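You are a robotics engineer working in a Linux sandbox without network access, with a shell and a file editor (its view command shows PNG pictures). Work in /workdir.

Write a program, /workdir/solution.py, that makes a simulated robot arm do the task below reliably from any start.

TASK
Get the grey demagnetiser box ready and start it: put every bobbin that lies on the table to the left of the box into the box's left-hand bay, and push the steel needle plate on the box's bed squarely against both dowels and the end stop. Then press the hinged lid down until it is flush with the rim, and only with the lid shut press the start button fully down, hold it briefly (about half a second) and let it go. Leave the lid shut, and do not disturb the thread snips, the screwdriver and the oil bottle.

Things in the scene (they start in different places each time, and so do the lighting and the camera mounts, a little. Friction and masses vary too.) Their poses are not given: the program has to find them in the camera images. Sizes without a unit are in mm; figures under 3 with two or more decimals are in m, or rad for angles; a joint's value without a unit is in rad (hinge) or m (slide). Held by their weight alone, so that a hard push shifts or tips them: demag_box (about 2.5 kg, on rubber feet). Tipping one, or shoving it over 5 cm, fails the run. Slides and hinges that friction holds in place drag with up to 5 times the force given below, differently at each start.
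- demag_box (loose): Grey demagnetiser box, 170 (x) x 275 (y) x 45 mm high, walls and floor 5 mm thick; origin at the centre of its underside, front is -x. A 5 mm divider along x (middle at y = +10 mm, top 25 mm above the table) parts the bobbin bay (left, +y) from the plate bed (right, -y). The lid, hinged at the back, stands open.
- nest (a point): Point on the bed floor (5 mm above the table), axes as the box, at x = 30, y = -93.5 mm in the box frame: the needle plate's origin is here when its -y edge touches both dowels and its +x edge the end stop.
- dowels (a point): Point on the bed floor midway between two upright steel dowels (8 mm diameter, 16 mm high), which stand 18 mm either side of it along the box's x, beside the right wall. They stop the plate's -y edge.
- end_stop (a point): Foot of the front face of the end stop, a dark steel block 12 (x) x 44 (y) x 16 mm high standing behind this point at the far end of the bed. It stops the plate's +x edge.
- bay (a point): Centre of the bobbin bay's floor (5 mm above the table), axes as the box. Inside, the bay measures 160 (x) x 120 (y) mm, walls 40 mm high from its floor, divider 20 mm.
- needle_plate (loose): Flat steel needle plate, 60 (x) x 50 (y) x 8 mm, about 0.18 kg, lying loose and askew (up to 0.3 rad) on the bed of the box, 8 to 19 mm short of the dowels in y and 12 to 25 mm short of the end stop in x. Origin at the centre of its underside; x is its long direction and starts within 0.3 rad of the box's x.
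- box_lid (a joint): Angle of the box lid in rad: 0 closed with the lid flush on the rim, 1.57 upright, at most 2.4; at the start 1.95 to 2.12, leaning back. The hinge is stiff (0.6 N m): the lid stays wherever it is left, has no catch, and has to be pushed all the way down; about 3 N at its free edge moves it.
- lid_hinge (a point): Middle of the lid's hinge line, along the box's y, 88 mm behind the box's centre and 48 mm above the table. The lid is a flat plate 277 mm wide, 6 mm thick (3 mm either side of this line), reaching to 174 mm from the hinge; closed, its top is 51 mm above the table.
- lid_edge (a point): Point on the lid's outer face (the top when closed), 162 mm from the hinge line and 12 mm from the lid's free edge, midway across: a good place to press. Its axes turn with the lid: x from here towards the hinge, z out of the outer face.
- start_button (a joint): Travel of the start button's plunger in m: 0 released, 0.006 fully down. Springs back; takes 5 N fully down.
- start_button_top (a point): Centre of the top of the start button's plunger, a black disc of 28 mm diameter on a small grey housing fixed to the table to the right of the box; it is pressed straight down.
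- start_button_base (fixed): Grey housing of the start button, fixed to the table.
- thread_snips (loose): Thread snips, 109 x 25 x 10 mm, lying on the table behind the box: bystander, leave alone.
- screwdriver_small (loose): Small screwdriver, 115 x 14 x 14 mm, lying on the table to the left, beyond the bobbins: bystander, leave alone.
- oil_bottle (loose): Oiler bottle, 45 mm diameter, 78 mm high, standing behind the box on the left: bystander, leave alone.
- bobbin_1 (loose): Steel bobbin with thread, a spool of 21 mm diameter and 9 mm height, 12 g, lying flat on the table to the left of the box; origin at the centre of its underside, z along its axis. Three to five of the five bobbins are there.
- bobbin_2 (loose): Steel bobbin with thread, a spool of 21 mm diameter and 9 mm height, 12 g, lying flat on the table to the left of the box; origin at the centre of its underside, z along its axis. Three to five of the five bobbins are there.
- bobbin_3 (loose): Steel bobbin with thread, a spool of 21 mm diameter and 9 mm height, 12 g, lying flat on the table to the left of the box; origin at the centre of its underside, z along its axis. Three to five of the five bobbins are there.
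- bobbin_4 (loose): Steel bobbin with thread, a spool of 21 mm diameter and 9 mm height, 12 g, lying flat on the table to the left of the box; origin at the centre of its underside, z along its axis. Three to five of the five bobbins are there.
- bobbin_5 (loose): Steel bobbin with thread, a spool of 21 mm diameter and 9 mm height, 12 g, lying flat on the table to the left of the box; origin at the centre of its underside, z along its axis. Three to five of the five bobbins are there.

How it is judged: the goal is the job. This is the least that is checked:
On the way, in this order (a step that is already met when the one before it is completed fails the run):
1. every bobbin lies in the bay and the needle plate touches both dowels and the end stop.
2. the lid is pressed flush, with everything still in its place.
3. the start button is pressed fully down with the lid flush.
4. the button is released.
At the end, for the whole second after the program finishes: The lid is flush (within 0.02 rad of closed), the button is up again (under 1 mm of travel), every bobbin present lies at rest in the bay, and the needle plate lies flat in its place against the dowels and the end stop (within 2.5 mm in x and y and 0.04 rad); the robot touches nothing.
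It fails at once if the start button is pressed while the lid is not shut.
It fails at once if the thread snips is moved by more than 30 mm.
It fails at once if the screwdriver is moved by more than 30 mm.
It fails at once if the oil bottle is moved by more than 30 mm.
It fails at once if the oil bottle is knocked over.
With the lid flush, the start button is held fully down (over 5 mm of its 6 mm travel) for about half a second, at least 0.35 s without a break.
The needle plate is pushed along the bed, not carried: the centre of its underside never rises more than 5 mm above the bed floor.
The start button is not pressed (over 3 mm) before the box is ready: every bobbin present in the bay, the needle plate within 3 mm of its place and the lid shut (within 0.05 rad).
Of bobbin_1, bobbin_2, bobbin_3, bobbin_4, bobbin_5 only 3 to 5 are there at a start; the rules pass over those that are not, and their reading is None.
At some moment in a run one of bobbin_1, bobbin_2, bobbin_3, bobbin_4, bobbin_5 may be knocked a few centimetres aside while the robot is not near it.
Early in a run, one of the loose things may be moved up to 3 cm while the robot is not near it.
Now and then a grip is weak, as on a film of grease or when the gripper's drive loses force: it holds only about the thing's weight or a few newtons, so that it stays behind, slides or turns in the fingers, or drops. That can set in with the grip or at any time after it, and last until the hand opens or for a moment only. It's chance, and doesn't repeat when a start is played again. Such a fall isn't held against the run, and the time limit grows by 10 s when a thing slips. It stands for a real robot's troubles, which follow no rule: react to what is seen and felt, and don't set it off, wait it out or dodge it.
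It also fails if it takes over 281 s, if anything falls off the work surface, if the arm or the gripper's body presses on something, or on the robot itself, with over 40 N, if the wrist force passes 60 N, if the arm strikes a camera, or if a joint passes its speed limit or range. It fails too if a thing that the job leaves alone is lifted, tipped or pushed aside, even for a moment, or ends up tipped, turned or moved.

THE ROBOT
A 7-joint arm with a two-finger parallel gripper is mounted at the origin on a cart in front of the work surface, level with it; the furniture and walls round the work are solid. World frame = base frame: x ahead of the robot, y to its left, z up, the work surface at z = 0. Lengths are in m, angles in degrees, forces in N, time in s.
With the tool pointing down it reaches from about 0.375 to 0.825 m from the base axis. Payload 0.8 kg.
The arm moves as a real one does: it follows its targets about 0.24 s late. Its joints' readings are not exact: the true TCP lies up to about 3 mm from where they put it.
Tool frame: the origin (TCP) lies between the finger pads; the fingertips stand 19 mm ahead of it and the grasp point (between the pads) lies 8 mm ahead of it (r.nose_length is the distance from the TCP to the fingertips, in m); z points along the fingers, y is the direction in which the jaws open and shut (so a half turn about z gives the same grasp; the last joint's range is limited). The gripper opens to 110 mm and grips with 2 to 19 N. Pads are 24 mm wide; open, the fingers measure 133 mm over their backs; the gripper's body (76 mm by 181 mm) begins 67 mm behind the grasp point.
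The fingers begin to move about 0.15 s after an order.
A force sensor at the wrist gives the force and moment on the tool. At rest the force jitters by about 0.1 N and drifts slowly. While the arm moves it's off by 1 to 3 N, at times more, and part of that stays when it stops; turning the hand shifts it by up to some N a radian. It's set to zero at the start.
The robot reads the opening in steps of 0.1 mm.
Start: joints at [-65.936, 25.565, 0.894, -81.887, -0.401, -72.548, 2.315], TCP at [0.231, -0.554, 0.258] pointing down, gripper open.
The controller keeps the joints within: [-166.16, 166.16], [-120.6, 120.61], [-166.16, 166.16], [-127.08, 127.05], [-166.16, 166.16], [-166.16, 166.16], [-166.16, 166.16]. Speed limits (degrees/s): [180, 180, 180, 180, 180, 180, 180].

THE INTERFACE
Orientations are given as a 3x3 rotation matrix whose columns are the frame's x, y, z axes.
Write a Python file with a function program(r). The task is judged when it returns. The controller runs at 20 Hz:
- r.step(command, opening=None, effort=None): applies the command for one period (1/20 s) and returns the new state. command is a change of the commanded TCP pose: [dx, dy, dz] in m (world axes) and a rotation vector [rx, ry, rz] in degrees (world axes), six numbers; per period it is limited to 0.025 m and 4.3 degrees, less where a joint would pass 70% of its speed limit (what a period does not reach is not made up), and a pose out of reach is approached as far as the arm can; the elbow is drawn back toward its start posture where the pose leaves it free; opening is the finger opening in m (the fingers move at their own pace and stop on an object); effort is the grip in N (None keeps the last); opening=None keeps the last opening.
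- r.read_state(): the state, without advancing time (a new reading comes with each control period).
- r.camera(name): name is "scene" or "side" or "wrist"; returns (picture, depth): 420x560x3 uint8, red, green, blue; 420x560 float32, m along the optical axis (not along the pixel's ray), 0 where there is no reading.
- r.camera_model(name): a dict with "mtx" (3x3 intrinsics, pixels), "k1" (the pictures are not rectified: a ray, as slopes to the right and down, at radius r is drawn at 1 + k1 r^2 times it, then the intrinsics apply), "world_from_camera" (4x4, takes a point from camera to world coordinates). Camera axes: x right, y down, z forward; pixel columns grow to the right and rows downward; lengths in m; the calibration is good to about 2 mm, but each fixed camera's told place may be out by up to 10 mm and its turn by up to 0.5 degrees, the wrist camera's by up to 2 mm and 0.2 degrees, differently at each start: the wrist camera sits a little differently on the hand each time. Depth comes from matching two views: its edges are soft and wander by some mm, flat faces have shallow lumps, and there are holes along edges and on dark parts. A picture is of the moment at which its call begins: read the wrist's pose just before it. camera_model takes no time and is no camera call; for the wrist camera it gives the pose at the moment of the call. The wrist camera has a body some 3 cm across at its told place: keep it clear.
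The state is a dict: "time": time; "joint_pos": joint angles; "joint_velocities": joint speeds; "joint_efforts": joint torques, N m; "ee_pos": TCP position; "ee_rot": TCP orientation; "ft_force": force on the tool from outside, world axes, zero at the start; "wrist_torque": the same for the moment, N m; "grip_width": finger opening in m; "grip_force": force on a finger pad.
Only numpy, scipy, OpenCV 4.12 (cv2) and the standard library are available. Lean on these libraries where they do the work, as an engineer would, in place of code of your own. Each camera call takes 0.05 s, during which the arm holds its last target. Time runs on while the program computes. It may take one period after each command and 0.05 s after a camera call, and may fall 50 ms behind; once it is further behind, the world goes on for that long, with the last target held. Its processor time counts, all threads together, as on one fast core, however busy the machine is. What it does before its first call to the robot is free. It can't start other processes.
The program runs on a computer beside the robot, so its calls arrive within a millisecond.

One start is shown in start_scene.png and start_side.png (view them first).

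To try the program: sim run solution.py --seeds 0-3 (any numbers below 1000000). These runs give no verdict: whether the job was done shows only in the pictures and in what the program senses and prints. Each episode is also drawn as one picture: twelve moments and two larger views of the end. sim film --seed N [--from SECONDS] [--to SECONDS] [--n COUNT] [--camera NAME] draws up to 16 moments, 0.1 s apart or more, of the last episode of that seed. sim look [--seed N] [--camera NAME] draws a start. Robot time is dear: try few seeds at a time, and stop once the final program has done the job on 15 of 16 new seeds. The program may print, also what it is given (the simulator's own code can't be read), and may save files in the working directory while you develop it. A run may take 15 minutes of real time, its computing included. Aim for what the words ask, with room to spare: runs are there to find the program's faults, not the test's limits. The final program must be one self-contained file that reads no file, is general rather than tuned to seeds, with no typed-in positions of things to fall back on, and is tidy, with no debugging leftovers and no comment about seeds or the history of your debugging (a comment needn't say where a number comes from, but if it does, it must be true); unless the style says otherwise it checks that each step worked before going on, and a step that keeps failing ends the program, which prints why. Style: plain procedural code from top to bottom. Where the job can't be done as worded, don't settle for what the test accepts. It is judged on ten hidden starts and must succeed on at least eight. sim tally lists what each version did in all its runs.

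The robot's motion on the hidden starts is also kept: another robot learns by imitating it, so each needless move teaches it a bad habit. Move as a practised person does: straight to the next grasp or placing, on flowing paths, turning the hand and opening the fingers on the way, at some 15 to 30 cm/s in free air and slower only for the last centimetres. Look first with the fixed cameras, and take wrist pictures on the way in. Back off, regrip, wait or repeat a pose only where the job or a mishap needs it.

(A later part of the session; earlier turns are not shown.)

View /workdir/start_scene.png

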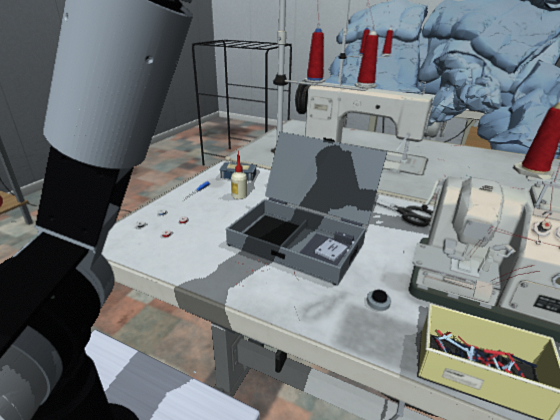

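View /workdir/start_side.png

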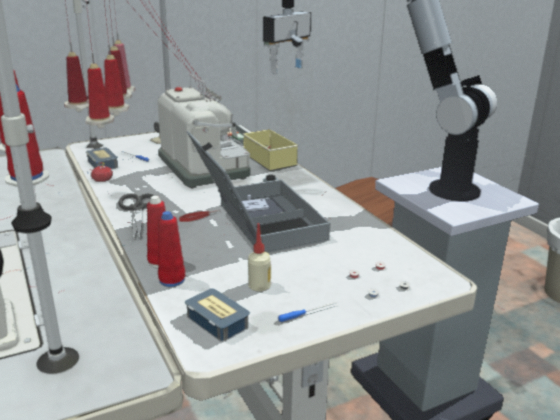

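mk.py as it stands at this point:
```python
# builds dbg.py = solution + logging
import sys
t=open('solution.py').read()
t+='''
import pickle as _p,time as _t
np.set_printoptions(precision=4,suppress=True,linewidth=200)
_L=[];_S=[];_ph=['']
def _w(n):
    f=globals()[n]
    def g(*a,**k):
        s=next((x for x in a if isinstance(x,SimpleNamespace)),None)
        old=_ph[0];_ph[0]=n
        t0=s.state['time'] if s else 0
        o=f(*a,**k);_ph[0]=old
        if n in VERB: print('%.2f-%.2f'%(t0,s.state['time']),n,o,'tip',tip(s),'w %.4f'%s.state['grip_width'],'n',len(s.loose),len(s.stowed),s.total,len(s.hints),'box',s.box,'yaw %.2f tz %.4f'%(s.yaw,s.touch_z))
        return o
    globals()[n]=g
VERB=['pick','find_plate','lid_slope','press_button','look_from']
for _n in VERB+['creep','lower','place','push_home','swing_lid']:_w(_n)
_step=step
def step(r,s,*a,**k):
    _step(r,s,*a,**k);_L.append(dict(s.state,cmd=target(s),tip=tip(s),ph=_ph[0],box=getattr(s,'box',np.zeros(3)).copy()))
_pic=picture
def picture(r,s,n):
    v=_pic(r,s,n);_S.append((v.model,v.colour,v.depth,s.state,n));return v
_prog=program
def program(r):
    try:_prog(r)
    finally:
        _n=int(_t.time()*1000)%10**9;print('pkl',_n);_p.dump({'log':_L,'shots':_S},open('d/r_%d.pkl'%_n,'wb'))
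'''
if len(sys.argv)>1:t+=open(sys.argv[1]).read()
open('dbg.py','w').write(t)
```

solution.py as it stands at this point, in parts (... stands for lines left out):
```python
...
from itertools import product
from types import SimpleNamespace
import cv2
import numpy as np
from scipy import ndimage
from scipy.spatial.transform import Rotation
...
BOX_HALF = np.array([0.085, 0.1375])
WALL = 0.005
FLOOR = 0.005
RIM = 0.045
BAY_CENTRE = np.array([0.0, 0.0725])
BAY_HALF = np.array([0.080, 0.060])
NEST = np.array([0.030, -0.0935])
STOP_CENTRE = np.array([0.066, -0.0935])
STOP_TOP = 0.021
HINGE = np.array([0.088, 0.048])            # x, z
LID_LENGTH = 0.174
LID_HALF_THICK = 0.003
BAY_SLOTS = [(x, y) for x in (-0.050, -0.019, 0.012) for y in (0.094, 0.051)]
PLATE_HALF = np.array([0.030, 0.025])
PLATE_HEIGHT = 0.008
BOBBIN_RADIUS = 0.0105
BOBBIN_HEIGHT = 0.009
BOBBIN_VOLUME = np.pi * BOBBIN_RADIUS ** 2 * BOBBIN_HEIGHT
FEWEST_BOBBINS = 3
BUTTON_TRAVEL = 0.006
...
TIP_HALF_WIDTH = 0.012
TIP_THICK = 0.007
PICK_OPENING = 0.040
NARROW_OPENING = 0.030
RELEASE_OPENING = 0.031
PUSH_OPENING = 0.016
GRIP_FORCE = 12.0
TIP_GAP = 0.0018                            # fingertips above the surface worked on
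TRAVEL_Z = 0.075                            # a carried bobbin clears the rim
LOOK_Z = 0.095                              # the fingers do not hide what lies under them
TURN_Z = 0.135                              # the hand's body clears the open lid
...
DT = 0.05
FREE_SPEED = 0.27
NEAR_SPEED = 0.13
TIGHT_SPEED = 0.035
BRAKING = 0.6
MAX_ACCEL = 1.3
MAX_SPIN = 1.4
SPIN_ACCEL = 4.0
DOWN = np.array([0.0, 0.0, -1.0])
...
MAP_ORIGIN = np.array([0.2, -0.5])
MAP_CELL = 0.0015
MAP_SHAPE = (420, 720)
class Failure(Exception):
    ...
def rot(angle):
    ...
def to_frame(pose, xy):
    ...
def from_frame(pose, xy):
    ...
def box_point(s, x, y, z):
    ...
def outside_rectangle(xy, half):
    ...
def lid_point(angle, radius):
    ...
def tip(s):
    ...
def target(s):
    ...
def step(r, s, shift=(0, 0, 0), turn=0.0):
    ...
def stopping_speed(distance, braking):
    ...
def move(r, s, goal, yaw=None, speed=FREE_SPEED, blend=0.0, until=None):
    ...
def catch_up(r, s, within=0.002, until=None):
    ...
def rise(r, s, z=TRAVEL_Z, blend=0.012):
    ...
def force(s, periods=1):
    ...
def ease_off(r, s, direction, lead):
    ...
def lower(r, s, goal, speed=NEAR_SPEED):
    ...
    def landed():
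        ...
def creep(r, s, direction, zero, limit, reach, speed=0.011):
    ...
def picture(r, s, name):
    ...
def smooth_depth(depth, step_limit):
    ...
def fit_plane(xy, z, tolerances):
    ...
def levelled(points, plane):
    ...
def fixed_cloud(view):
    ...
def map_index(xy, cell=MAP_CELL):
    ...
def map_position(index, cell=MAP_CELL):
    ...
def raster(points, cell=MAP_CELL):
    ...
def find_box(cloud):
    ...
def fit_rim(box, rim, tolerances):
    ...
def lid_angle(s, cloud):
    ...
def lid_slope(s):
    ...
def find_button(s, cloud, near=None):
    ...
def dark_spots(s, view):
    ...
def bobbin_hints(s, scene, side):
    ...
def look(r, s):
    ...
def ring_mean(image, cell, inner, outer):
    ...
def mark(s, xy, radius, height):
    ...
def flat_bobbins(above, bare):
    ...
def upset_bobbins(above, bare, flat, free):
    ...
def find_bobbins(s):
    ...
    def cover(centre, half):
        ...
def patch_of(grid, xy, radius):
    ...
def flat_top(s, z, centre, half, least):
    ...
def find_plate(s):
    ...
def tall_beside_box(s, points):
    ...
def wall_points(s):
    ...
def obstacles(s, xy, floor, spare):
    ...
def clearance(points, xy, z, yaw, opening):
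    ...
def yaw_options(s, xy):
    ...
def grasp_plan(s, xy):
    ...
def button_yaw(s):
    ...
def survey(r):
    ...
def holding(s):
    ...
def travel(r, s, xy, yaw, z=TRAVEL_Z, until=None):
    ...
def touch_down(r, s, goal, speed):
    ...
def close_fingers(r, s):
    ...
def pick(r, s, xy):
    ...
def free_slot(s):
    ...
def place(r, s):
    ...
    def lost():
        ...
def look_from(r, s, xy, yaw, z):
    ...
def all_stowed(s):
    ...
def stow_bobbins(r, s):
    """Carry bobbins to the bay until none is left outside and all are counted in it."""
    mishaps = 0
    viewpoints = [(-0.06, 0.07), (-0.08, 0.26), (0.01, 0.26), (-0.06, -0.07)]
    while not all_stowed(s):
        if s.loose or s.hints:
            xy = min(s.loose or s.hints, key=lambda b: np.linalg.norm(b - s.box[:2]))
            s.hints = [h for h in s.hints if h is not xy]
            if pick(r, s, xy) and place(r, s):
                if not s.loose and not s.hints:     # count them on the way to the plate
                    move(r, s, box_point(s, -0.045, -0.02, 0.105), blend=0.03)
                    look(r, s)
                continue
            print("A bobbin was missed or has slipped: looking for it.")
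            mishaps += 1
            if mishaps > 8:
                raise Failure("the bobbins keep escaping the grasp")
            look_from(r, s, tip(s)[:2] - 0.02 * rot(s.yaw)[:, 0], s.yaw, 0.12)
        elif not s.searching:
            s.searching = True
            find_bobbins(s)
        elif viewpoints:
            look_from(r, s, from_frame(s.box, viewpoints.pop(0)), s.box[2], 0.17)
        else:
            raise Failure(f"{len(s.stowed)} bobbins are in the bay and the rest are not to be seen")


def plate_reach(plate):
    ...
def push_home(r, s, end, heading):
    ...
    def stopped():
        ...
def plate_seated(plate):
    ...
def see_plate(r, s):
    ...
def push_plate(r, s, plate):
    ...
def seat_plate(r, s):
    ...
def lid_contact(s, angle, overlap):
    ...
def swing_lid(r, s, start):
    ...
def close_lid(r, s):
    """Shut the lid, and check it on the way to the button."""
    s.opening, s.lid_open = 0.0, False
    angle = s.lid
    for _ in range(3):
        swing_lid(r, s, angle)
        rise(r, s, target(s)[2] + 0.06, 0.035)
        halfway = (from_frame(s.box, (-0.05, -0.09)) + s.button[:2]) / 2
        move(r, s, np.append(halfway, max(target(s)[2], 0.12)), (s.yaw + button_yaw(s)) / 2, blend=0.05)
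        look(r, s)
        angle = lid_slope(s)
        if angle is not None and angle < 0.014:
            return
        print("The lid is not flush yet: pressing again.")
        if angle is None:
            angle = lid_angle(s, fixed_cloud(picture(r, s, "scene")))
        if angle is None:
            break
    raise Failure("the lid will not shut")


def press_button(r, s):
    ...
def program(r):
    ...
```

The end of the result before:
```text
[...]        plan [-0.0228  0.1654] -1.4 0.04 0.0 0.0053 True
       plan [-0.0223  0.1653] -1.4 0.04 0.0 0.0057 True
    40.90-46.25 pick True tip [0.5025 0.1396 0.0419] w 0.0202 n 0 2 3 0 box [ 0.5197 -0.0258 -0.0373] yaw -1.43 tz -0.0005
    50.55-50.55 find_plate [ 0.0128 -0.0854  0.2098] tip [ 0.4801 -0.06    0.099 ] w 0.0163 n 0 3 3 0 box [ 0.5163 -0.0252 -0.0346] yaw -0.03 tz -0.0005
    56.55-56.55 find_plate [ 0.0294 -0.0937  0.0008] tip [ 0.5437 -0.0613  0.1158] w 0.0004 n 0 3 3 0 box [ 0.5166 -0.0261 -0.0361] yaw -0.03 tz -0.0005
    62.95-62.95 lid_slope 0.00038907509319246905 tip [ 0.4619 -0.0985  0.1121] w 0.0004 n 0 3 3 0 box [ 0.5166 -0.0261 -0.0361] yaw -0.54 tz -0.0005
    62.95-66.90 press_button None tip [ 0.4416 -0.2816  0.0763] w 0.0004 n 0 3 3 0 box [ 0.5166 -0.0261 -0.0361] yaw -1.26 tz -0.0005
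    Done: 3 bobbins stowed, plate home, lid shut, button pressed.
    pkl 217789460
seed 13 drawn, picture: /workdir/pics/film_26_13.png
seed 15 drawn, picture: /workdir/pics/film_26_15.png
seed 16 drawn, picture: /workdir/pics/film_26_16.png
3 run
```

```bash
cd /workdir; cat > e7.py <<'E'
exec(open('ed.py').read())
sub("tip(s)[:2] - 0.02 * rot(s.yaw)[:, 0], s.yaw, 0.12)","tip(s)[:2] - 0.01 * rot(s.yaw)[:, 0], s.yaw, LOOK_Z + 0.015)")
sub('''        if angle is None:
            break
''','''        if angle is None:
            break
        rise(r, s, lid_point(angle, LID_LENGTH)[1] + 0.04)
''')
save()
E
python3 e7.py; sed "s/^_thr=[^;]*;/_thr=[.235,None,.215];/" inj.py > inj2.py; cat >> inj2.py <<'E'
_sw=swing_lid;_lc=lid_contact;_k=[0]
def swing_lid(r,s,a):
    _k[0]+=1;print('swing from',a);_sw(r,s,a)
def lid_contact(s,a,o):
    return _lc(s,max(a,.25) if _k[0]==1 else a,o)
E
python3 mk.py inj2.py; sim run dbg.py --seeds 13 | grep -v "plan .*False"
cat > inj3.py <<'E'
_sv=survey
def survey(r):
    s=_sv(r);print('true',s.box);s.box+=(-.025,.018,0);return s
E
python3 mk.py inj3.py; sim run dbg.py --seeds 17
```

```text
seed 13: ran (53.3 s)
  peaks (forces smoothed over 0.04 s; joint_speed as a share of its limit): {'wrist_N': 23.33, 'joint_speed': 0.42}
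  printed:
    3.25-6.45 pick True tip [0.4947 0.2472 0.0297] w 0.0203 n 2 0 3 0 box [ 0.5316  0.0153 -0.0629] yaw -0.06 tz -0.0010
    DROP 6.55
    A bobbin was missed or has slipped: looking for it.
    7.05-7.70 look_from None tip [0.4852 0.1581 0.1026] w 0.0400 n 3 0 3 0 box [ 0.531   0.0149 -0.061 ] yaw -0.06 tz -0.0010
    7.70-10.15 pick True tip [0.4973 0.2474 0.0269] w 0.0202 n 2 0 3 0 box [ 0.5315  0.0157 -0.0617] yaw -0.06 tz -0.0010
    12.45-15.15 pick True tip [0.4189 0.2433 0.0269] w 0.0202 n 1 1 3 0 box [ 0.5313  0.0161 -0.0625] yaw -0.06 tz -0.0010
    DROP 15.45
    A bobbin was missed or has slipped: looking for it.
    15.95-16.60 look_from None tip [0.4658 0.1122 0.1051] w 0.0400 n 2 1 3 0 box [ 0.5304  0.0143 -0.0635] yaw -0.06 tz -0.0010
       plan [-0.0908  0.1682] -0.52 0.04 0.0 0.0083 True
       plan [-0.0897  0.1676] -0.52 0.04 0.0 0.007 True
    16.60-21.30 pick True tip [0.4499 0.1876 0.042 ] w 0.0202 n 1 1 3 0 box [ 0.5304  0.0154 -0.0577] yaw -0.58 tz -0.0010
    24.10-27.20 pick True tip [0.4931 0.3072 0.0266] w 0.0202 n 0 2 3 0 box [ 0.5319  0.0162 -0.0638] yaw -0.06 tz -0.0010
    30.60-30.60 find_plate [ 0.006  -0.0759 -0.3043] tip [ 0.4947 -0.0185  0.0995] w 0.0163 n 0 3 3 0 box [ 0.5274  0.0156 -0.0569] yaw -0.06 tz -0.0010
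    36.85-36.85 find_plate [ 0.0292 -0.0935  0.0037] tip [ 0.5543 -0.0202  0.1163] w 0.0004 n 0 3 3 0 box [ 0.5282  0.015  -0.0621] yaw -0.06 tz -0.0010
    swing from 2.1138103739244163
    44.40-44.40 lid_slope 0.18540095596524775 tip [ 0.4713 -0.0792  0.1302] w 0.0004 n 0 3 3 0 box [ 0.5282  0.015  -0.0621] yaw -0.62 tz -0.0010
    The lid is not flush yet: pressing again.
    swing from 0.18540095596524775
    47.95-47.95 lid_slope -0.000560238985423357 tip [ 0.4638 -0.0676  0.1113] w 0.0004 n 0 3 3 0 box [ 0.5282  0.015  -0.0621] yaw -0.60 tz -0.0010
    47.95-52.00 press_button None tip [ 0.4466 -0.28    0.0763] w 0.0004 n 0 3 3 0 box [ 0.5282  0.015  -0.0621] yaw -1.28 tz -0.0010
    Done: 3 bobbins stowed, plate home, lid shut, button pressed.
    pkl 217991676
seed 13 drawn, picture: /workdir/pics/film_27_13.png
1 run
seed 17: ran (45.45 s)
  peaks (forces smoothed over 0.04 s; joint_speed as a share of its limit): {'wrist_N': 22.36, 'joint_speed': 0.29}
  printed:
    true [ 0.5309 -0.054  -0.0333]
    3.05-6.50 pick True tip [0.4932 0.2422 0.0299] w 0.0203 n 3 0 4 0 box [ 0.5322 -0.0522 -0.0327] yaw -0.03 tz -0.0014
    9.00-11.90 pick True tip [0.5626 0.2384 0.0263] w 0.0201 n 2 1 4 0 box [ 0.5327 -0.0521 -0.0295] yaw -0.03 tz -0.0014
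    14.60-17.90 pick True tip [0.4926 0.3154 0.0265] w 0.0202 n 1 2 4 0 box [ 0.5312 -0.0528 -0.0442] yaw -0.04 tz -0.0014
    20.70-23.85 pick True tip [0.4233 0.3071 0.0267] w 0.0202 n 0 3 4 0 box [ 0.5317 -0.0525 -0.0421] yaw -0.04 tz -0.0014
    27.55-27.55 find_plate [ 0.0074 -0.0807  0.0845] tip [ 0.4924 -0.0904  0.0966] w 0.0163 n 0 4 4 0 box [ 0.5286 -0.0527 -0.0311] yaw -0.03 tz -0.0014
    33.40-33.40 find_plate [ 0.029  -0.0939 -0.0044] tip [ 0.5561 -0.0878  0.1165] w 0.0004 n 0 4 4 0 box [ 0.5283 -0.0531 -0.0262] yaw -0.03 tz -0.0014
    40.05-40.05 lid_slope -0.0007230191553703308 tip [ 0.4683 -0.1129  0.1093] w 0.0004 n 0 4 4 0 box [ 0.5283 -0.0531 -0.0262] yaw -0.49 tz -0.0014
    40.05-44.15 press_button None tip [ 0.4195 -0.2824  0.0774] w 0.0004 n 0 4 4 0 box [ 0.5283 -0.0531 -0.0262] yaw -1.25 tz -0.0014
    Done: 4 bobbins stowed, plate home, lid shut, button pressed.
    pkl 218108655
seed 17 drawn, picture: /workdir/pics/film_28_17.png
1 run
```

```bash
cd /workdir; sed "s/^_thr=[^;]*;/_thr=[.235,None,.215];/" inj.py > inj2.py; python3 mk.py inj2.py; sed -i 's/0.01 \* rot(s.yaw)\[:, 0\], s.yaw, LOOK_Z + 0.015)/0.02 * rot(s.yaw)[:, 0], s.yaw, 0.12)/' dbg.py; sim run dbg.py --seeds 13 | grep -v "plan .*False"; sim film --seed 13 --from 26.5 --to 32 --n 12 --camera wrist
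```

```text
seed 13: ran (48.1 s)
  peaks (forces smoothed over 0.04 s; joint_speed as a share of its limit): {'wrist_N': 21.91, 'joint_speed': 0.3}
  printed:
    3.25-6.45 pick True tip [0.4947 0.2472 0.0297] w 0.0203 n 2 0 3 0 box [ 0.5316  0.0153 -0.0629] yaw -0.06 tz -0.0010
    DROP 6.55
    A bobbin was missed or has slipped: looking for it.
    7.05-7.70 look_from None tip [0.4771 0.157  0.1093] w 0.0400 n 3 0 3 0 box [ 0.5309  0.0149 -0.0604] yaw -0.06 tz -0.0010
    7.70-10.20 pick True tip [0.498  0.2478 0.0269] w 0.0202 n 2 0 3 0 box [ 0.5315  0.0157 -0.0616] yaw -0.06 tz -0.0010
    12.50-15.20 pick True tip [0.4194 0.2432 0.0269] w 0.0202 n 1 1 3 0 box [ 0.5314  0.0161 -0.0629] yaw -0.06 tz -0.0010
    DROP 15.5
    A bobbin was missed or has slipped: looking for it.
    16.00-16.70 look_from None tip [0.4551 0.1146 0.1139] w 0.0400 n 1 1 3 0 box [ 0.5302  0.0144 -0.0632] yaw -0.06 tz -0.0010
    16.70-19.60 pick True tip [0.4931 0.3074 0.0265] w 0.0202 n 0 1 3 0 box [ 0.5317  0.0162 -0.0641] yaw -0.06 tz -0.0010
    22.55-25.65 pick True tip [0.4501 0.1995 0.027 ] w 0.0091 n 0 2 3 0 box [ 0.5309  0.0148 -0.0604] yaw -0.06 tz -0.0010
    29.75-29.75 find_plate [ 0.0062 -0.0764 -0.3017] tip [ 0.4938 -0.0234  0.1004] w 0.0163 n 0 3 3 0 box [ 0.5277  0.0164 -0.0619] yaw -0.07 tz -0.0010
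    36.05-36.05 find_plate [ 0.0287 -0.095   0.0149] tip [ 0.5544 -0.0199  0.1162] w 0.0004 n 0 3 3 0 box [ 0.5284  0.0163 -0.0627] yaw -0.06 tz -0.0010
    42.80-42.80 lid_slope -0.000569520898341537 tip [ 0.4696 -0.0675  0.1115] w 0.0004 n 0 3 3 0 box [ 0.5284  0.0163 -0.0627] yaw -0.59 tz -0.0010
    42.80-46.80 press_button None tip [ 0.4469 -0.2802  0.0763] w 0.0004 n 0 3 3 0 box [ 0.5284  0.0163 -0.0627] yaw -1.28 tz -0.0010
    Done: 3 bobbins stowed, plate home, lid shut, button pressed.
    pkl 218226314
seed 13 drawn, picture: /workdir/pics/film_29_13.png
1 run
picture: /workdir/pics/part_1_13.png
```

View /workdir/pics/part_1_13.png

```bash
cd /workdir; cat solution.py
```

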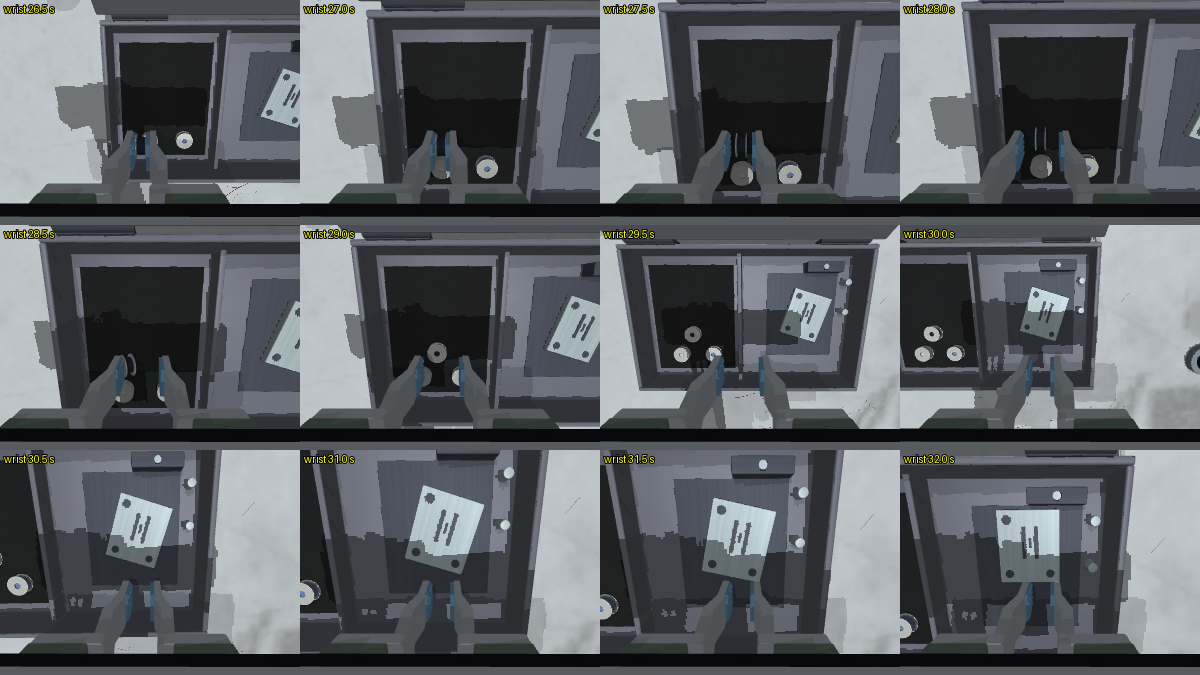

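```text
"""Load the demagnetiser box, shut its lid and press the start button.

Lengths are in m, angles in rad. Heights are measured from the table, and the
hand is placed by its fingertips, always pointing down. Its yaw is the heading
of the tool's x axis, on which side the wrist camera sits.
"""
from itertools import product
from types import SimpleNamespace

import cv2
import numpy as np
from scipy import ndimage
from scipy.spatial.transform import Rotation

# The box, in its own frame.
BOX_HALF = np.array([0.085, 0.1375])
WALL = 0.005
FLOOR = 0.005
RIM = 0.045
BAY_CENTRE = np.array([0.0, 0.0725])
BAY_HALF = np.array([0.080, 0.060])
NEST = np.array([0.030, -0.0935])
STOP_CENTRE = np.array([0.066, -0.0935])
STOP_TOP = 0.021
HINGE = np.array([0.088, 0.048])            # x, z
LID_LENGTH = 0.174
LID_HALF_THICK = 0.003
BAY_SLOTS = [(x, y) for x in (-0.050, -0.019, 0.012) for y in (0.094, 0.051)]

PLATE_HALF = np.array([0.030, 0.025])
PLATE_HEIGHT = 0.008
BOBBIN_RADIUS = 0.0105
BOBBIN_HEIGHT = 0.009
BOBBIN_VOLUME = np.pi * BOBBIN_RADIUS ** 2 * BOBBIN_HEIGHT
FEWEST_BOBBINS = 3
BUTTON_TRAVEL = 0.006

# The hand.
TIP_HALF_WIDTH = 0.012
TIP_THICK = 0.007
PICK_OPENING = 0.040
NARROW_OPENING = 0.030
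RELEASE_OPENING = 0.031
PUSH_OPENING = 0.016
GRIP_FORCE = 12.0
TIP_GAP = 0.0018                            # fingertips above the surface worked on
TRAVEL_Z = 0.075                            # a carried bobbin clears the rim
LOOK_Z = 0.095                              # the fingers do not hide what lies under them
TURN_Z = 0.135                              # the hand's body clears the open lid

# Motion.
DT = 0.05
FREE_SPEED = 0.27
NEAR_SPEED = 0.13
TIGHT_SPEED = 0.035
BRAKING = 0.6
MAX_ACCEL = 1.3
MAX_SPIN = 1.4
SPIN_ACCEL = 4.0
DOWN = np.array([0.0, 0.0, -1.0])

# The height map that the wrist pictures fill in.
MAP_ORIGIN = np.array([0.2, -0.5])
MAP_CELL = 0.0015
MAP_SHAPE = (420, 720)


class Failure(Exception):
    """A step keeps failing, so the job cannot go on."""


# ---------------------------------------------------------------- geometry

def rot(angle):
    c, s = np.cos(angle), np.sin(angle)
    return np.array([[c, -s], [s, c]])


def to_frame(pose, xy):
    """World xy into the planar frame pose = (x, y, yaw)."""
    return (np.asarray(xy) - pose[:2]) @ rot(pose[2])


def from_frame(pose, xy):
    return np.asarray(xy) @ rot(pose[2]).T + pose[:2]


def box_point(s, x, y, z):
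    return np.append(from_frame(s.box, (x, y)), z)


def outside_rectangle(xy, half):
    """Distance of points from a centred rectangle, negative inside it."""
    d = np.abs(xy) - half
    return np.maximum(d[..., 0], d[..., 1])


def lid_point(angle, radius):
    """(x, z) in the box frame of a point on the lid's outer face."""
    c, s = np.cos(angle), np.sin(angle)
    return HINGE + radius * np.array([-c, s]) + LID_HALF_THICK * np.array([s, c])


# ------------------------------------------------------------------ motion

def tip(s):
    """Where the fingertips are now."""
    return s.state["ee_pos"] - (0, 0, s.nose + s.table_z + s.touch_z)


def target(s):
    """Where the fingertips have been told to be."""
    return s.command - (0, 0, s.nose + s.table_z + s.touch_z)


def step(r, s, shift=(0, 0, 0), turn=0.0):
    shift = np.asarray(shift, float)
    s.state = r.step([*shift, 0, 0, np.degrees(turn)], opening=s.opening, effort=GRIP_FORCE)
    s.command = s.command + shift
    s.yaw += turn
    s.velocity, s.spin = shift / DT, turn / DT
    s.forces = s.forces[-5:] + [s.state["ft_force"]]


def stopping_speed(distance, braking):
    """Highest speed from which the arm still stops within the distance."""
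    return min(np.sqrt(2 * braking * distance + (braking * DT / 2) ** 2) - braking * DT / 2,
               distance / DT)


def move(r, s, goal, yaw=None, speed=FREE_SPEED, blend=0.0, until=None):
    """Head for goal. With blend, return that far short of it and still moving,
    so that the next move rounds the corner. True if until() ended the move."""
    yaw = s.yaw if yaw is None else yaw
    while True:
        to_go, to_turn = goal - target(s), yaw - s.yaw
        distance = np.linalg.norm(to_go)
        if distance <= max(blend, 1e-4) and abs(to_turn) <= max(8 * blend, 1e-3):
            return False
        wanted = to_go / max(distance, 1e-9) * min(speed, stopping_speed(distance, BRAKING))
        change = wanted - s.velocity
        change *= min(1.0, MAX_ACCEL * DT / max(np.linalg.norm(change), 1e-9))
        spin = np.sign(to_turn) * min(MAX_SPIN, stopping_speed(abs(to_turn), SPIN_ACCEL / 2))
        spin = s.spin + np.clip(spin - s.spin, -SPIN_ACCEL * DT, SPIN_ACCEL * DT)
        step(r, s, (s.velocity + change) * DT, spin * DT)
        if until and until():
            return True


def catch_up(r, s, within=0.002, until=None):
    """Hold the target until the arm, which runs late, has come this close."""
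    for _ in range(12):
        if np.linalg.norm(tip(s) - target(s)) < within:
            break
        step(r, s)
        if until and until():
            return True
    return False


def rise(r, s, z=TRAVEL_Z, blend=0.012):
    if target(s)[2] < z - blend:
        move(r, s, np.append(target(s)[:2], z), blend=blend)


def force(s, periods=1):
    return np.mean(s.forces[-periods:], axis=0)


def ease_off(r, s, direction, lead):
    """Bring the target back until it is only lead ahead of the fingertips, negative for behind."""
    back = np.clip((tip(s) - target(s)) @ direction + lead, -0.024, 0.0)
    step(r, s, back * direction)
    s.velocity = np.zeros(3)


def lower(r, s, goal, speed=NEAR_SPEED):
    """Go down to goal; False, and no longer pressing, if the fingers land on something above it."""
    zero = force(s, 4)[2]

    def landed():
        return force(s)[2] - zero > 5.0

    if move(r, s, goal, speed=speed, until=landed) or catch_up(r, s, 0.003, until=landed):
        ease_off(r, s, DOWN, -0.001)
        return tip(s)[2] - goal[2] < 0.004
    return True


def creep(r, s, direction, zero, limit, reach, speed=0.011):
    """Advance slowly until the force against the motion passes limit; False if it never does."""
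    for _ in range(int(reach / (speed * DT))):
        if (zero - force(s)) @ direction > limit:
            return True
        step(r, s, direction * speed * DT)
    return False


# ----------------------------------------------------------------- cameras

def picture(r, s, name):
    """Colour, depth, world points and world rays of one camera picture."""
    model = r.camera_model(name)
    colour, depth = r.camera(name)
    if name not in s.rays:
        v, u = np.mgrid[:depth.shape[0], :depth.shape[1]].astype(np.float32)
        flat = cv2.undistortPoints(np.dstack([u, v]).reshape(-1, 1, 2), model["mtx"],
                                   np.array([model["k1"], 0, 0, 0])).reshape(*depth.shape, 2)
        s.rays[name] = np.dstack([flat, np.ones_like(depth)])
    pose = model["world_from_camera"]
    points = cv2.transform(s.rays[name] * depth[..., None], pose[:3])
    return SimpleNamespace(colour=colour, depth=depth, points=points, model=model, pose=pose)


def smooth_depth(depth, step_limit):
    """Pixels with a reading that is not on a depth edge."""
    kernel = np.ones((3, 3), np.uint8)
    nearest = cv2.erode(np.where(depth > 0, depth, np.float32(9)), kernel)
    return (depth > 0) & (cv2.dilate(depth, kernel) - nearest < step_limit)


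def fit_plane(xy, z, tolerances):
    """Coefficients (a, b, c) of the dominant plane z = a x + b y + c near z = 0."""
    terms = np.column_stack([xy, np.ones(len(z))])
    plane = np.array([0, 0, np.median(z[np.abs(z) < tolerances[0]])])
    for tolerance in tolerances[1:]:
        near = np.abs(z - terms @ plane) < tolerance
        plane = np.linalg.lstsq(terms[near], z[near], rcond=None)[0]
    return plane


def levelled(points, plane):
    """The points with their heights taken from the plane."""
    out = points.copy()
    out[:, 2] -= points[:, :2] @ plane[:2].astype(np.float32) + np.float32(plane[2])
    return out


def fixed_cloud(view):
    """A fixed camera's points over the work area, levelled on the table."""
    p = view.points[smooth_depth(view.depth, 0.03)]
    p = p[(p[:, 0] > 0.25) & (p[:, 0] < 0.85) & (np.abs(p[:, 1]) < 0.55) & (p[:, 2] > -0.04)]
    view.plane = fit_plane(p[::5, :2], p[::5, 2], (0.025, 0.012, 0.006, 0.004))
    return levelled(p, view.plane)


def map_index(xy, cell=MAP_CELL):
    return np.floor((np.asarray(xy) - MAP_ORIGIN) / cell).astype(int)


def map_position(index, cell=MAP_CELL):
    return (np.asarray(index) + 0.5) * cell + MAP_ORIGIN


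def raster(points, cell=MAP_CELL):
    """Highest point in each map cell, -1 where there is none."""
    rows, columns = (int(n * MAP_CELL / cell) for n in MAP_SHAPE)
    i, j = (np.clip((points[:, k] - float(MAP_ORIGIN[k])) / cell, 0, n - 1).astype(np.int32)
            for k, n in enumerate((rows, columns)))
    grid = np.full((rows, columns), -1, np.float32)
    np.maximum.at(grid.ravel(), i * columns + j, points[:, 2])
    grid[[0, -1]] = grid[:, [0, -1]] = -1   # what lies off the map has piled up on its border
    return grid


def find_box(cloud):
    """Search a fixed camera's points for the rectangle of the rim."""
    cell = 0.004
    rim = cloud[np.abs(cloud[:, 2] - RIM + 0.003) < 0.008]
    seen = cv2.dilate((raster(rim, cell) > 0).astype(np.float32), np.ones((2, 2)), anchor=(0, 0))
    offsets = np.moveaxis(np.mgrid[-42:43, -42:43], 0, -1) * cell
    best = (0.0, None)
    for yaw in np.arange(-0.6, 0.61, 0.04):
        edge = outside_rectangle(offsets @ rot(yaw), BOX_HALF - WALL / 2)
        outline = (np.abs(edge) < cell).astype(np.float32)
        score = cv2.filter2D(seen, -1, outline / outline.sum(), borderType=cv2.BORDER_CONSTANT)
        if score.max() > best[0]:
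            where = np.unravel_index(score.argmax(), score.shape)
            best = (score.max(), np.append(map_position(where, cell), yaw))
    if best[0] < 0.45:
        raise Failure("the box is not to be seen")
    return fit_rim(best[1], rim, (0.012, 0.008))


def fit_rim(box, rim, tolerances):
    """Refine the box pose on points of the front and side rims. The back rim is left
    out, since the lid meets it; what the points leave open stays as it was."""
    box = box.copy()
    half = BOX_HALF - WALL / 2
    for tolerance in tolerances:
        x, y = to_frame(box, rim[:, :2]).T
        off_front, off_side = x + half[0], y - np.sign(y) * half[1]
        front = (np.abs(off_front) < tolerance) & (np.abs(y) < half[1] - tolerance - WALL)
        side = (np.abs(off_side) < tolerance) & (np.abs(x) < half[0] - tolerance - WALL)
        rows = np.vstack([np.column_stack([np.ones_like(x), 0 * x, -y])[front],
                          np.column_stack([0 * x, np.ones_like(x), x])[side]])
        misfit = np.concatenate([off_front[front], off_side[side]])
        fix = np.linalg.solve(rows.T @ rows + np.diag([10, 10, 0.05]), rows.T @ misfit)
        box += np.append(rot(box[2]) @ fix[:2], fix[2])
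    return box


def lid_angle(s, cloud):
    """The lid's angle from a fixed camera's points within its sweep, None if there are too few."""
    x, y = to_frame(s.box, cloud[:, :2]).T
    ahead, up = HINGE[0] - x, cloud[:, 2] - HINGE[1]
    radius, angle = np.hypot(ahead, up), np.arctan2(up, ahead)
    on_lid = (np.abs(y) < 0.11) & (radius > 0.08) & (radius < 0.16) & (angle > -0.03) & (angle < 2.45)
    if on_lid.sum() < 200:
        return None
    return float(np.median(angle[on_lid] + LID_HALF_THICK / radius[on_lid]))    # its inner face shows


def lid_slope(s):
    """Angle of the nearly shut lid from the last wrist picture, None if it shows no such lid."""
    p = s.cloud[::7]
    xy = to_frame(s.box, p[:, :2])
    on_lid = (outside_rectangle(xy, BOX_HALF) < -0.012) & (p[:, 2] > RIM)
    if on_lid.sum() < 500 or np.ptp(xy[on_lid, 0]) < 0.08:
        return None
    return -np.arctan(fit_plane(xy[on_lid], p[on_lid, 2] - RIM, (1.0, 1.0, 0.004, 0.002))[0])


def find_button(s, cloud, near=None):
    """Centre of the button's top: a small round knob standing alone right of the box."""
    cell = 0.003
    heights = cv2.morphologyEx(raster(cloud, cell), cv2.MORPH_CLOSE, np.ones((3, 3)))
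    labels, count = ndimage.label(heights > 0.009)
    found = []
    for label, window in enumerate(ndimage.find_objects(labels), 1):
        own = labels[window] == label
        size = np.array(own.shape) * cell
        top = np.percentile(heights[window][own], 92)
        if size.min() < 0.024 or size.max() > 0.075 or own.mean() < 0.5 or not 0.013 < top < 0.045:
            continue
        crown = np.argwhere(own & (heights[window] > top - 0.004)) + [w.start for w in window]
        centre = map_position(crown.mean(axis=0), cell)
        x, y = to_frame(s.box, centre)
        if -0.45 < y < -BOX_HALF[1] and abs(x) < 0.2 and (near is None or np.linalg.norm(centre - near) < 0.03):
            found.append((np.abs(size - 0.045).sum() + abs(x) / 4, np.append(centre, top)))
    return min(found, key=lambda f: f[0])[1] if found else None


def dark_spots(s, view):
    """Table positions of the small dark spots that a fixed camera shows left of the box."""
    cell = 0.002
    corner = np.array([-0.22, BOX_HALF[1] + 0.012])
    local = np.moveaxis(np.mgrid[:200, :170], 0, -1) * cell + corner
    xy = from_frame(s.box, local.reshape(-1, 2))
    world = np.column_stack([xy, xy @ view.plane[:2] + view.plane[2] + 0.003])
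    seen = (world - view.pose[:3, 3]) @ view.pose[:3, :3]
    slopes = seen[:, :2] / seen[:, 2:]
    slopes *= 1 + view.model["k1"] * (slopes ** 2).sum(axis=1, keepdims=True)
    pixels = slopes * np.diag(view.model["mtx"])[:2] + view.model["mtx"][:2, 2]
    grey = cv2.remap(view.colour.min(axis=2).astype(np.float32),
                     pixels.reshape(200, 170, 2).astype(np.float32), None, cv2.INTER_LINEAR)
    grey = cv2.GaussianBlur(grey, (0, 0), 1.5)
    ground = cv2.morphologyEx(grey, cv2.MORPH_CLOSE, np.ones((21, 21)))
    labels, _ = ndimage.label((grey < 0.85 * ground) & (ground > 0.75 * np.percentile(grey, 80)))
    spots = []
    for label, window in enumerate(ndimage.find_objects(labels), 1):
        own = labels[window] == label
        if own.sum() >= 12 and max(own.shape) * cell < 0.04:
            spots.append(from_frame(s.box, local[window][own].mean(axis=0)))
    return spots


def bobbin_hints(s, scene, side):
    """Rough places of bobbins: dark spots on which both fixed cameras agree."""
    others = dark_spots(s, side)
    pairs = [(a, b) for a in dark_spots(s, scene) for b in others if np.linalg.norm(a - b) < 0.035]
    hints = [(a + b) / 2 for a, b in pairs]
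    return [h for h in hints if to_frame(s.box, h)[0] < 0.12 and to_frame(s.box, h)[1] > BOX_HALF[1] + 0.03
            and not (np.linalg.norm(s.tall[:, :2] - h, axis=1) < 0.02).any()]


def look(r, s):
    """Take a wrist picture; bring the table height, box pose and height map up to date."""
    s.state = r.read_state()
    view = picture(r, s, "wrist")
< truncated lines 381-597 >
...yles, yaw_options(s, xy)):
        centre = xy + rot(yaw)[:, 0] * offset
        room = clearance(points, centre, floor, yaw, opening)
        if room > best.room + 0.0005 or room >= 0.004:
            best = SimpleNamespace(goal=np.append(centre, floor + TIP_GAP), yaw=yaw, opening=opening, room=room)
        if room >= 0.004:
            break
    best.tight = best.room < 0.004 or clearance(wall_points(s), best.goal[:2], floor, best.yaw, best.opening) < 0.01
    return best


def button_yaw(s):
    """The yaw nearest to the present one that keeps the hand well off the button's neighbours."""
    xy = s.button[:2]
    points = obstacles(s, xy, 0.0, 0.05)
    options = yaw_options(s, xy)
    rooms = [min(clearance(points, xy, s.button[2] - BUTTON_TRAVEL, yaw, 0.0), 0.015) for yaw in options]
    return options[np.argmax(rooms)]


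# ------------------------------------------------------------------- steps

def survey(r):
    """Find everything roughly with the fixed cameras, then fly in over the box to the bobbins."""
    state = r.read_state()
    s = SimpleNamespace(
        state=state, forces=[state["ft_force"]], nose=r.nose_length, rays={},
        command=state["ee_pos"].copy(), velocity=np.zeros(3), opening=PICK_OPENING,
        yaw=np.arctan2(state["ee_rot"][1, 0], state["ee_rot"][0, 0]), spin=0.0,
        table_z=0.0,        # height of the table as the wrist camera sees it
        touch_z=0.0,        # and how much higher the fingertips found it
        touched=False, lid_open=True, heights=np.full(MAP_SHAPE, -1, np.float32),
        total=0,            # bobbins known to exist
        delivered=0, searching=False)
    scene, side = picture(r, s, "scene"), picture(r, s, "side")
    picture(r, s, "wrist")                  # works out this camera's rays while the arm is still
    cloud, side_cloud = fixed_cloud(scene), fixed_cloud(side)
    s.box = find_box(cloud)
    s.lid = lid_angle(s, cloud)
    s.button = find_button(s, cloud)
    if s.lid is None or s.button is None:
        raise Failure("the lid or the start button is not to be seen")
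    s.tall = tall_beside_box(s, np.vstack([cloud, side_cloud])[::2])
    s.hints = bobbin_hints(s, scene, side)

    move(r, s, box_point(s, -0.05, 0.06, 0.19), s.box[2], blend=0.06)
    look(r, s)
    move(r, s, box_point(s, -0.04, BOX_HALF[1] + 0.09, 0.15), s.box[2], blend=0.05)
    look(r, s)
    return s


def holding(s):
    return s.state["grip_width"] > 0.006


def travel(r, s, xy, yaw, z=TRAVEL_Z, until=None):
    """Cross to above xy, higher up if the hand has far to turn."""
    if abs(yaw - s.yaw) > 0.5:
        z = TURN_Z
        rise(r, s, z, 0.03)
    return move(r, s, np.append(xy, z), yaw, blend=0.008, until=until)


def touch_down(r, s, goal, speed):
    """End the first descent by feel, to learn where the surface under goal really is."""
    if not lower(r, s, goal + (0, 0, 0.002), speed):
        return False
    if creep(r, s, DOWN, force(s, 3), 2.0, 0.012):
        error = tip(s)[2] - (goal[2] - TIP_GAP)
        ease_off(r, s, DOWN, -0.001)
        if abs(error) < 0.0055:
            s.touch_z, s.touched = s.touch_z + error, True
    move(r, s, goal)
    return True


def close_fingers(r, s):
    """Close until the fingers have come to rest."""
    start, s.opening = s.state["grip_width"], 0.0
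    for _ in range(20):
        width = s.state["grip_width"]
        step(r, s)
        if s.state["grip_width"] < start - 0.004 and width - s.state["grip_width"] < 0.0005:
            break


def pick(r, s, xy):
    """Take the bobbin at or near xy; False if it is not there or the grasp misses."""
    grasp = grasp_plan(s, xy)
    for _ in range(3):
        s.opening = grasp.opening
        travel(r, s, grasp.goal[:2], grasp.yaw, LOOK_Z)
        look(r, s)
        if not s.loose:
            return False
        aimed, xy = xy, min(s.loose, key=lambda b: np.linalg.norm(b - xy))
        grasp = grasp_plan(s, xy)
        if np.linalg.norm(xy - aimed) < 0.02 and abs(grasp.yaw - s.yaw) < 0.4:
            break
    else:
        return False

    s.opening = grasp.opening
    over_rim = np.append(grasp.goal[:2], RIM + 0.008)
    move(r, s, over_rim, grasp.yaw, blend=0.0 if grasp.tight else 0.015)
    if grasp.tight:                         # the arm only keeps its line when it goes slowly
        catch_up(r, s)
    reached = (lower if s.touched else touch_down)(r, s, grasp.goal, TIGHT_SPEED if grasp.tight else NEAR_SPEED)
    if reached:
        close_fingers(r, s)
        mark(s, xy, BOBBIN_RADIUS + 0.004, grasp.goal[2] - TIP_GAP)
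    if grasp.tight:
        move(r, s, over_rim, speed=2 * TIGHT_SPEED, blend=0.005)
    rise(r, s)
    return reached and holding(s)


def free_slot(s):
    """The first place in the bay with room for the bobbin and the fingers, or else the roomiest."""
    slots = from_frame(s.box, BAY_SLOTS)
    rooms = [min([outside_rectangle(to_frame(np.append(slot, s.box[2]), b),
                                    (TIP_HALF_WIDTH, RELEASE_OPENING / 2 + TIP_THICK)) - BOBBIN_RADIUS
                  for b in s.stowed] + [0.004]) for slot in slots]
    return slots[np.argmax(rooms)]


def place(r, s):
    """Set the held bobbin down in the bay; False if it slips out on the way."""
    def lost():
        return not holding(s)

    if travel(r, s, free_slot(s), s.box[2], until=lost):
        return False
    look(r, s)
    slot = free_slot(s)
    if move(r, s, np.append(slot, RIM), s.box[2], blend=0.012, until=lost):
        return False
    lower(r, s, np.append(slot, FLOOR + TIP_GAP + 0.001))
    delivered = holding(s)
    on_edge = s.state["grip_width"] < 1.5 * BOBBIN_HEIGHT
    s.opening = RELEASE_OPENING
    for _ in range(10):
        step(r, s)
        if s.state["grip_width"] > RELEASE_OPENING - 0.005:
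            break
    if delivered and on_edge:               # tip it over with a finger, towards the middle of the bay
        side = rot(s.box[2])[:, 1] * np.sign(BAY_CENTRE[1] - to_frame(s.box, slot)[1])
        move(r, s, np.append(slot, FLOOR + 0.016), speed=NEAR_SPEED)
        move(r, s, np.append(slot + 0.022 * side, FLOOR + 0.016), speed=0.06)
        catch_up(r, s)
        slot = slot + 0.016 * side
    if delivered:
        s.delivered += 1
        mark(s, slot, BOBBIN_RADIUS, FLOOR + BOBBIN_HEIGHT)
    rise(r, s)
    return delivered


def look_from(r, s, xy, yaw, z):
    s.opening = PICK_OPENING
    rise(r, s)
    travel(r, s, xy, yaw, z)
    catch_up(r, s, 0.015)
    look(r, s)


def all_stowed(s):
    return not s.loose and not s.hints and len(s.stowed) >= max(s.total, FEWEST_BOBBINS)


def stow_bobbins(r, s):
    """Carry bobbins to the bay until none is left outside and all are counted in it."""
    mishaps = 0
    viewpoints = [(-0.06, 0.07), (-0.08, 0.26), (0.01, 0.26), (-0.06, -0.07)]
    while not all_stowed(s):
        if s.loose or s.hints:
            xy = min(s.loose or s.hints, key=lambda b: np.linalg.norm(b - s.box[:2]))
            s.hints = [h for h in s.hints if h is not xy]
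            if pick(r, s, xy) and place(r, s):
                if not s.loose and not s.hints:     # count them on the way to the plate
                    move(r, s, box_point(s, -0.045, -0.02, 0.105), blend=0.03)
                    look(r, s)
                continue
            print("A bobbin was missed or has slipped: looking for it.")
            mishaps += 1
            if mishaps > 8:
                raise Failure("the bobbins keep escaping the grasp")
            look_from(r, s, tip(s)[:2] - 0.01 * rot(s.yaw)[:, 0], s.yaw, LOOK_Z + 0.015)
        elif not s.searching:
            s.searching = True
            find_bobbins(s)
        elif viewpoints:
            look_from(r, s, from_frame(s.box, viewpoints.pop(0)), s.box[2], 0.17)
        else:
            raise Failure(f"{len(s.stowed)} bobbins are in the bay and the rest are not to be seen")


def plate_reach(plate):
    """Half the extent of the plate along the box's x and y."""
    return np.abs(rot(plate[2])) @ PLATE_HALF


def push_home(r, s, end, heading):
    """Push the plate to about end, then on along heading until its stops are felt (box frame)."""
    direction = np.append(rot(s.box[2]) @ heading, 0.0)
    zero = force(s, 4)

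    def stopped():
        return (zero - force(s, 2)) @ direction > 4.0

    if not move(r, s, box_point(s, *end, FLOOR + TIP_GAP), speed=0.04, until=stopped):
        creep(r, s, direction, zero, 4.0, 0.014)
    ease_off(r, s, direction, -0.005)
    for _ in range(3):                      # unload the plate before lifting, or the finger drags it up
        step(r, s)


def plate_seated(plate):
    return plate is not None and np.abs(plate[:2] - NEST).max() < 0.0018 and abs(plate[2]) < 0.033


def see_plate(r, s):
    plate = find_plate(s)
    if plate is None:
        look_from(r, s, from_frame(s.box, NEST + (-0.05, 0.02)), s.box[2], 0.13)
        plate = find_plate(s)
    if plate is None:
        raise Failure("the needle plate is not to be seen")
    return plate


def push_plate(r, s, plate):
    """Push the plate back against the end stop, then along it against the dowels."""
    z, hop = FLOOR + TIP_GAP, FLOOR + PLATE_HEIGHT + 0.014
    if plate[0] < NEST[0] - 0.001 or abs(plate[2]) > 0.05:
        behind = plate[0] - plate_reach(plate)[0] - TIP_HALF_WIDTH - 0.006
        line = (3 * plate[1] + NEST[1]) / 4
        swing = PLATE_HALF[0] * np.sin(plate[2])    # squaring up about the pushed edge shifts it sideways
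        move(r, s, box_point(s, behind, line - swing, RIM), s.box[2], blend=0.012)
        if not lower(r, s, box_point(s, behind, line - swing, z)):
            return
        push_home(r, s, (NEST[0] - PLATE_HALF[0] - TIP_HALF_WIDTH, line), (1.0, 0.0))
        rise(r, s, hop, 0.006)
    else:
        hop = RIM

    s.opening = 0.0
    beside = (NEST[0] - 0.002, plate[1] + plate_reach(plate)[1] + TIP_THICK + 0.008)
    move(r, s, box_point(s, *beside, hop), speed=NEAR_SPEED, blend=0.005)
    if lower(r, s, box_point(s, *beside, z), 0.08):
        push_home(r, s, (NEST[0], NEST[1] + PLATE_HALF[1] + TIP_THICK + 0.001), (0.0, -1.0))


def seat_plate(r, s):
    """Push the plate home, and check it on the way up to the lid."""
    for _ in range(4):
        s.opening = PUSH_OPENING
        travel(r, s, from_frame(s.box, NEST + (-0.066, 0.012)), s.box[2], LOOK_Z)
        look(r, s)
        plate = see_plate(r, s)
        if plate_seated(plate):
            return
        push_plate(r, s, plate)
        rise(r, s)
        move(r, s, box_point(s, 0.025, 0.0, 0.185), blend=0.025)
        look(r, s)
        if plate_seated(find_plate(s)):
            return
        print("The needle plate does not look home: going back to it.")
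    raise Failure("the needle plate will not go home")


def lid_contact(s, angle, overlap):
    """Fingertip place for driving the lid at this angle, overlap in from its free edge.
    Past upright the sides of the fingers bear on that edge; after it their tips on its face."""
    if angle > np.pi / 2:
        x, z = lid_point(angle, LID_LENGTH) - (0, overlap)
    else:
        x, z = lid_point(angle, LID_LENGTH - overlap)
    return box_point(s, x + TIP_HALF_WIDTH, 0.0, z)


def swing_lid(r, s, start):
    """Draw the lid over from the angle start and press it on the rim. The fingers slide a little
    towards the hinge as they go, so that their friction holds the box down."""
    if start > 1.3:
        x, z = lid_point(start, LID_LENGTH) + (TIP_HALF_WIDTH + 0.016, 0.0)
        move(r, s, box_point(s, x - 0.10, 0, z + 0.03), s.box[2], blend=0.03)
        move(r, s, box_point(s, x + 0.004, 0, z + 0.03), blend=0.01)
        move(r, s, box_point(s, x, 0, z - 0.012), speed=NEAR_SPEED, blend=0.004)
    else:
        move(r, s, lid_contact(s, start, 0.012) + (0, 0, 0.04), s.box[2], blend=0.01)
    zero = force(s, 4)
    move(r, s, lid_contact(s, start, 0.012), speed=0.06, blend=0.003)
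    angle, rate, drags = start, 0.3, []
    while angle > 0.0:
        rate = min(rate + DT, 0.7, 0.1 + 2.5 * angle)
        angle = max(angle - rate * DT, 0.0)
        overlap = min(0.012 + 0.016 * (start - angle), 0.026)
        step(r, s, lid_contact(s, angle, overlap) - target(s))
        drags.append((force(s) - zero)[2])
        if np.linalg.norm(force(s) - zero) > 38.0:
            ease_off(r, s, DOWN, -0.002)
            return
    creep(r, s, DOWN, zero, np.median(drags[-12:]) + 7.0, 0.016)
    ease_off(r, s, DOWN, -0.002)


def close_lid(r, s):
    """Shut the lid, and check it on the way to the button."""
    s.opening, s.lid_open = 0.0, False
    angle = s.lid
    for _ in range(3):
        swing_lid(r, s, angle)
        rise(r, s, target(s)[2] + 0.06, 0.035)
        halfway = (from_frame(s.box, (-0.05, -0.09)) + s.button[:2]) / 2
        move(r, s, np.append(halfway, max(target(s)[2], 0.12)), (s.yaw + button_yaw(s)) / 2, blend=0.05)
        look(r, s)
        angle = lid_slope(s)
        if angle is not None and angle < 0.014:
            return
        print("The lid is not flush yet: pressing again.")
        if angle is None:
            angle = lid_angle(s, fixed_cloud(picture(r, s, "scene")))
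        if angle is None:
            break
        rise(r, s, lid_point(angle, LID_LENGTH)[1] + 0.04)
    raise Failure("the lid will not shut")


def press_button(r, s):
    """Press the button fully down, hold it for half a second and let it go."""
    yaw = button_yaw(s)
    for _ in range(3):
        move(r, s, np.append(s.button[:2], 0.11), yaw, blend=0.008)
        look(r, s)
        top = find_button(s, s.cloud, s.button[:2])
        if top is None:
            catch_up(r, s)
            continue
        move(r, s, top + (0, 0, 0.04), yaw, blend=0.015)
        lower(r, s, top + (0, 0, 0.002))
        zero = force(s, 3)
        creep(r, s, DOWN, zero, 1.2, 0.012, 0.013)
        first_touch = tip(s)[2]
        bottomed = creep(r, s, DOWN, zero, 7.0, 0.014, 0.008)
        stroke = first_touch - tip(s)[2]
        ease_off(r, s, DOWN, 0.0005)
        loads = []
        for _ in range(4):                  # the arm's lag adds about 0.3 s to these periods
            loads.append((force(s) - zero)[2])
            step(r, s, DOWN * np.clip(12.0 - loads[-1], 0, 8) * 3e-5)
        rise(r, s, 0.08, 0.0)
        catch_up(r, s, 0.004)
        if bottomed and stroke > BUTTON_TRAVEL / 2 and min(loads) > 5.5:
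            return
        print("The button did not go fully down: pressing again.")
    raise Failure("the start button cannot be found or will not go down")


def program(r):
    try:
        s = survey(r)
        stow_bobbins(r, s)
        seat_plate(r, s)
        if not all_stowed(s):               # one has been knocked out meanwhile
            stow_bobbins(r, s)
            seat_plate(r, s)
        close_lid(r, s)
        press_button(r, s)
        print(f"Done: {len(s.stowed)} bobbins stowed, plate home, lid shut, button pressed.")
    except Failure as failure:
        print("Stopped:", failure)
```

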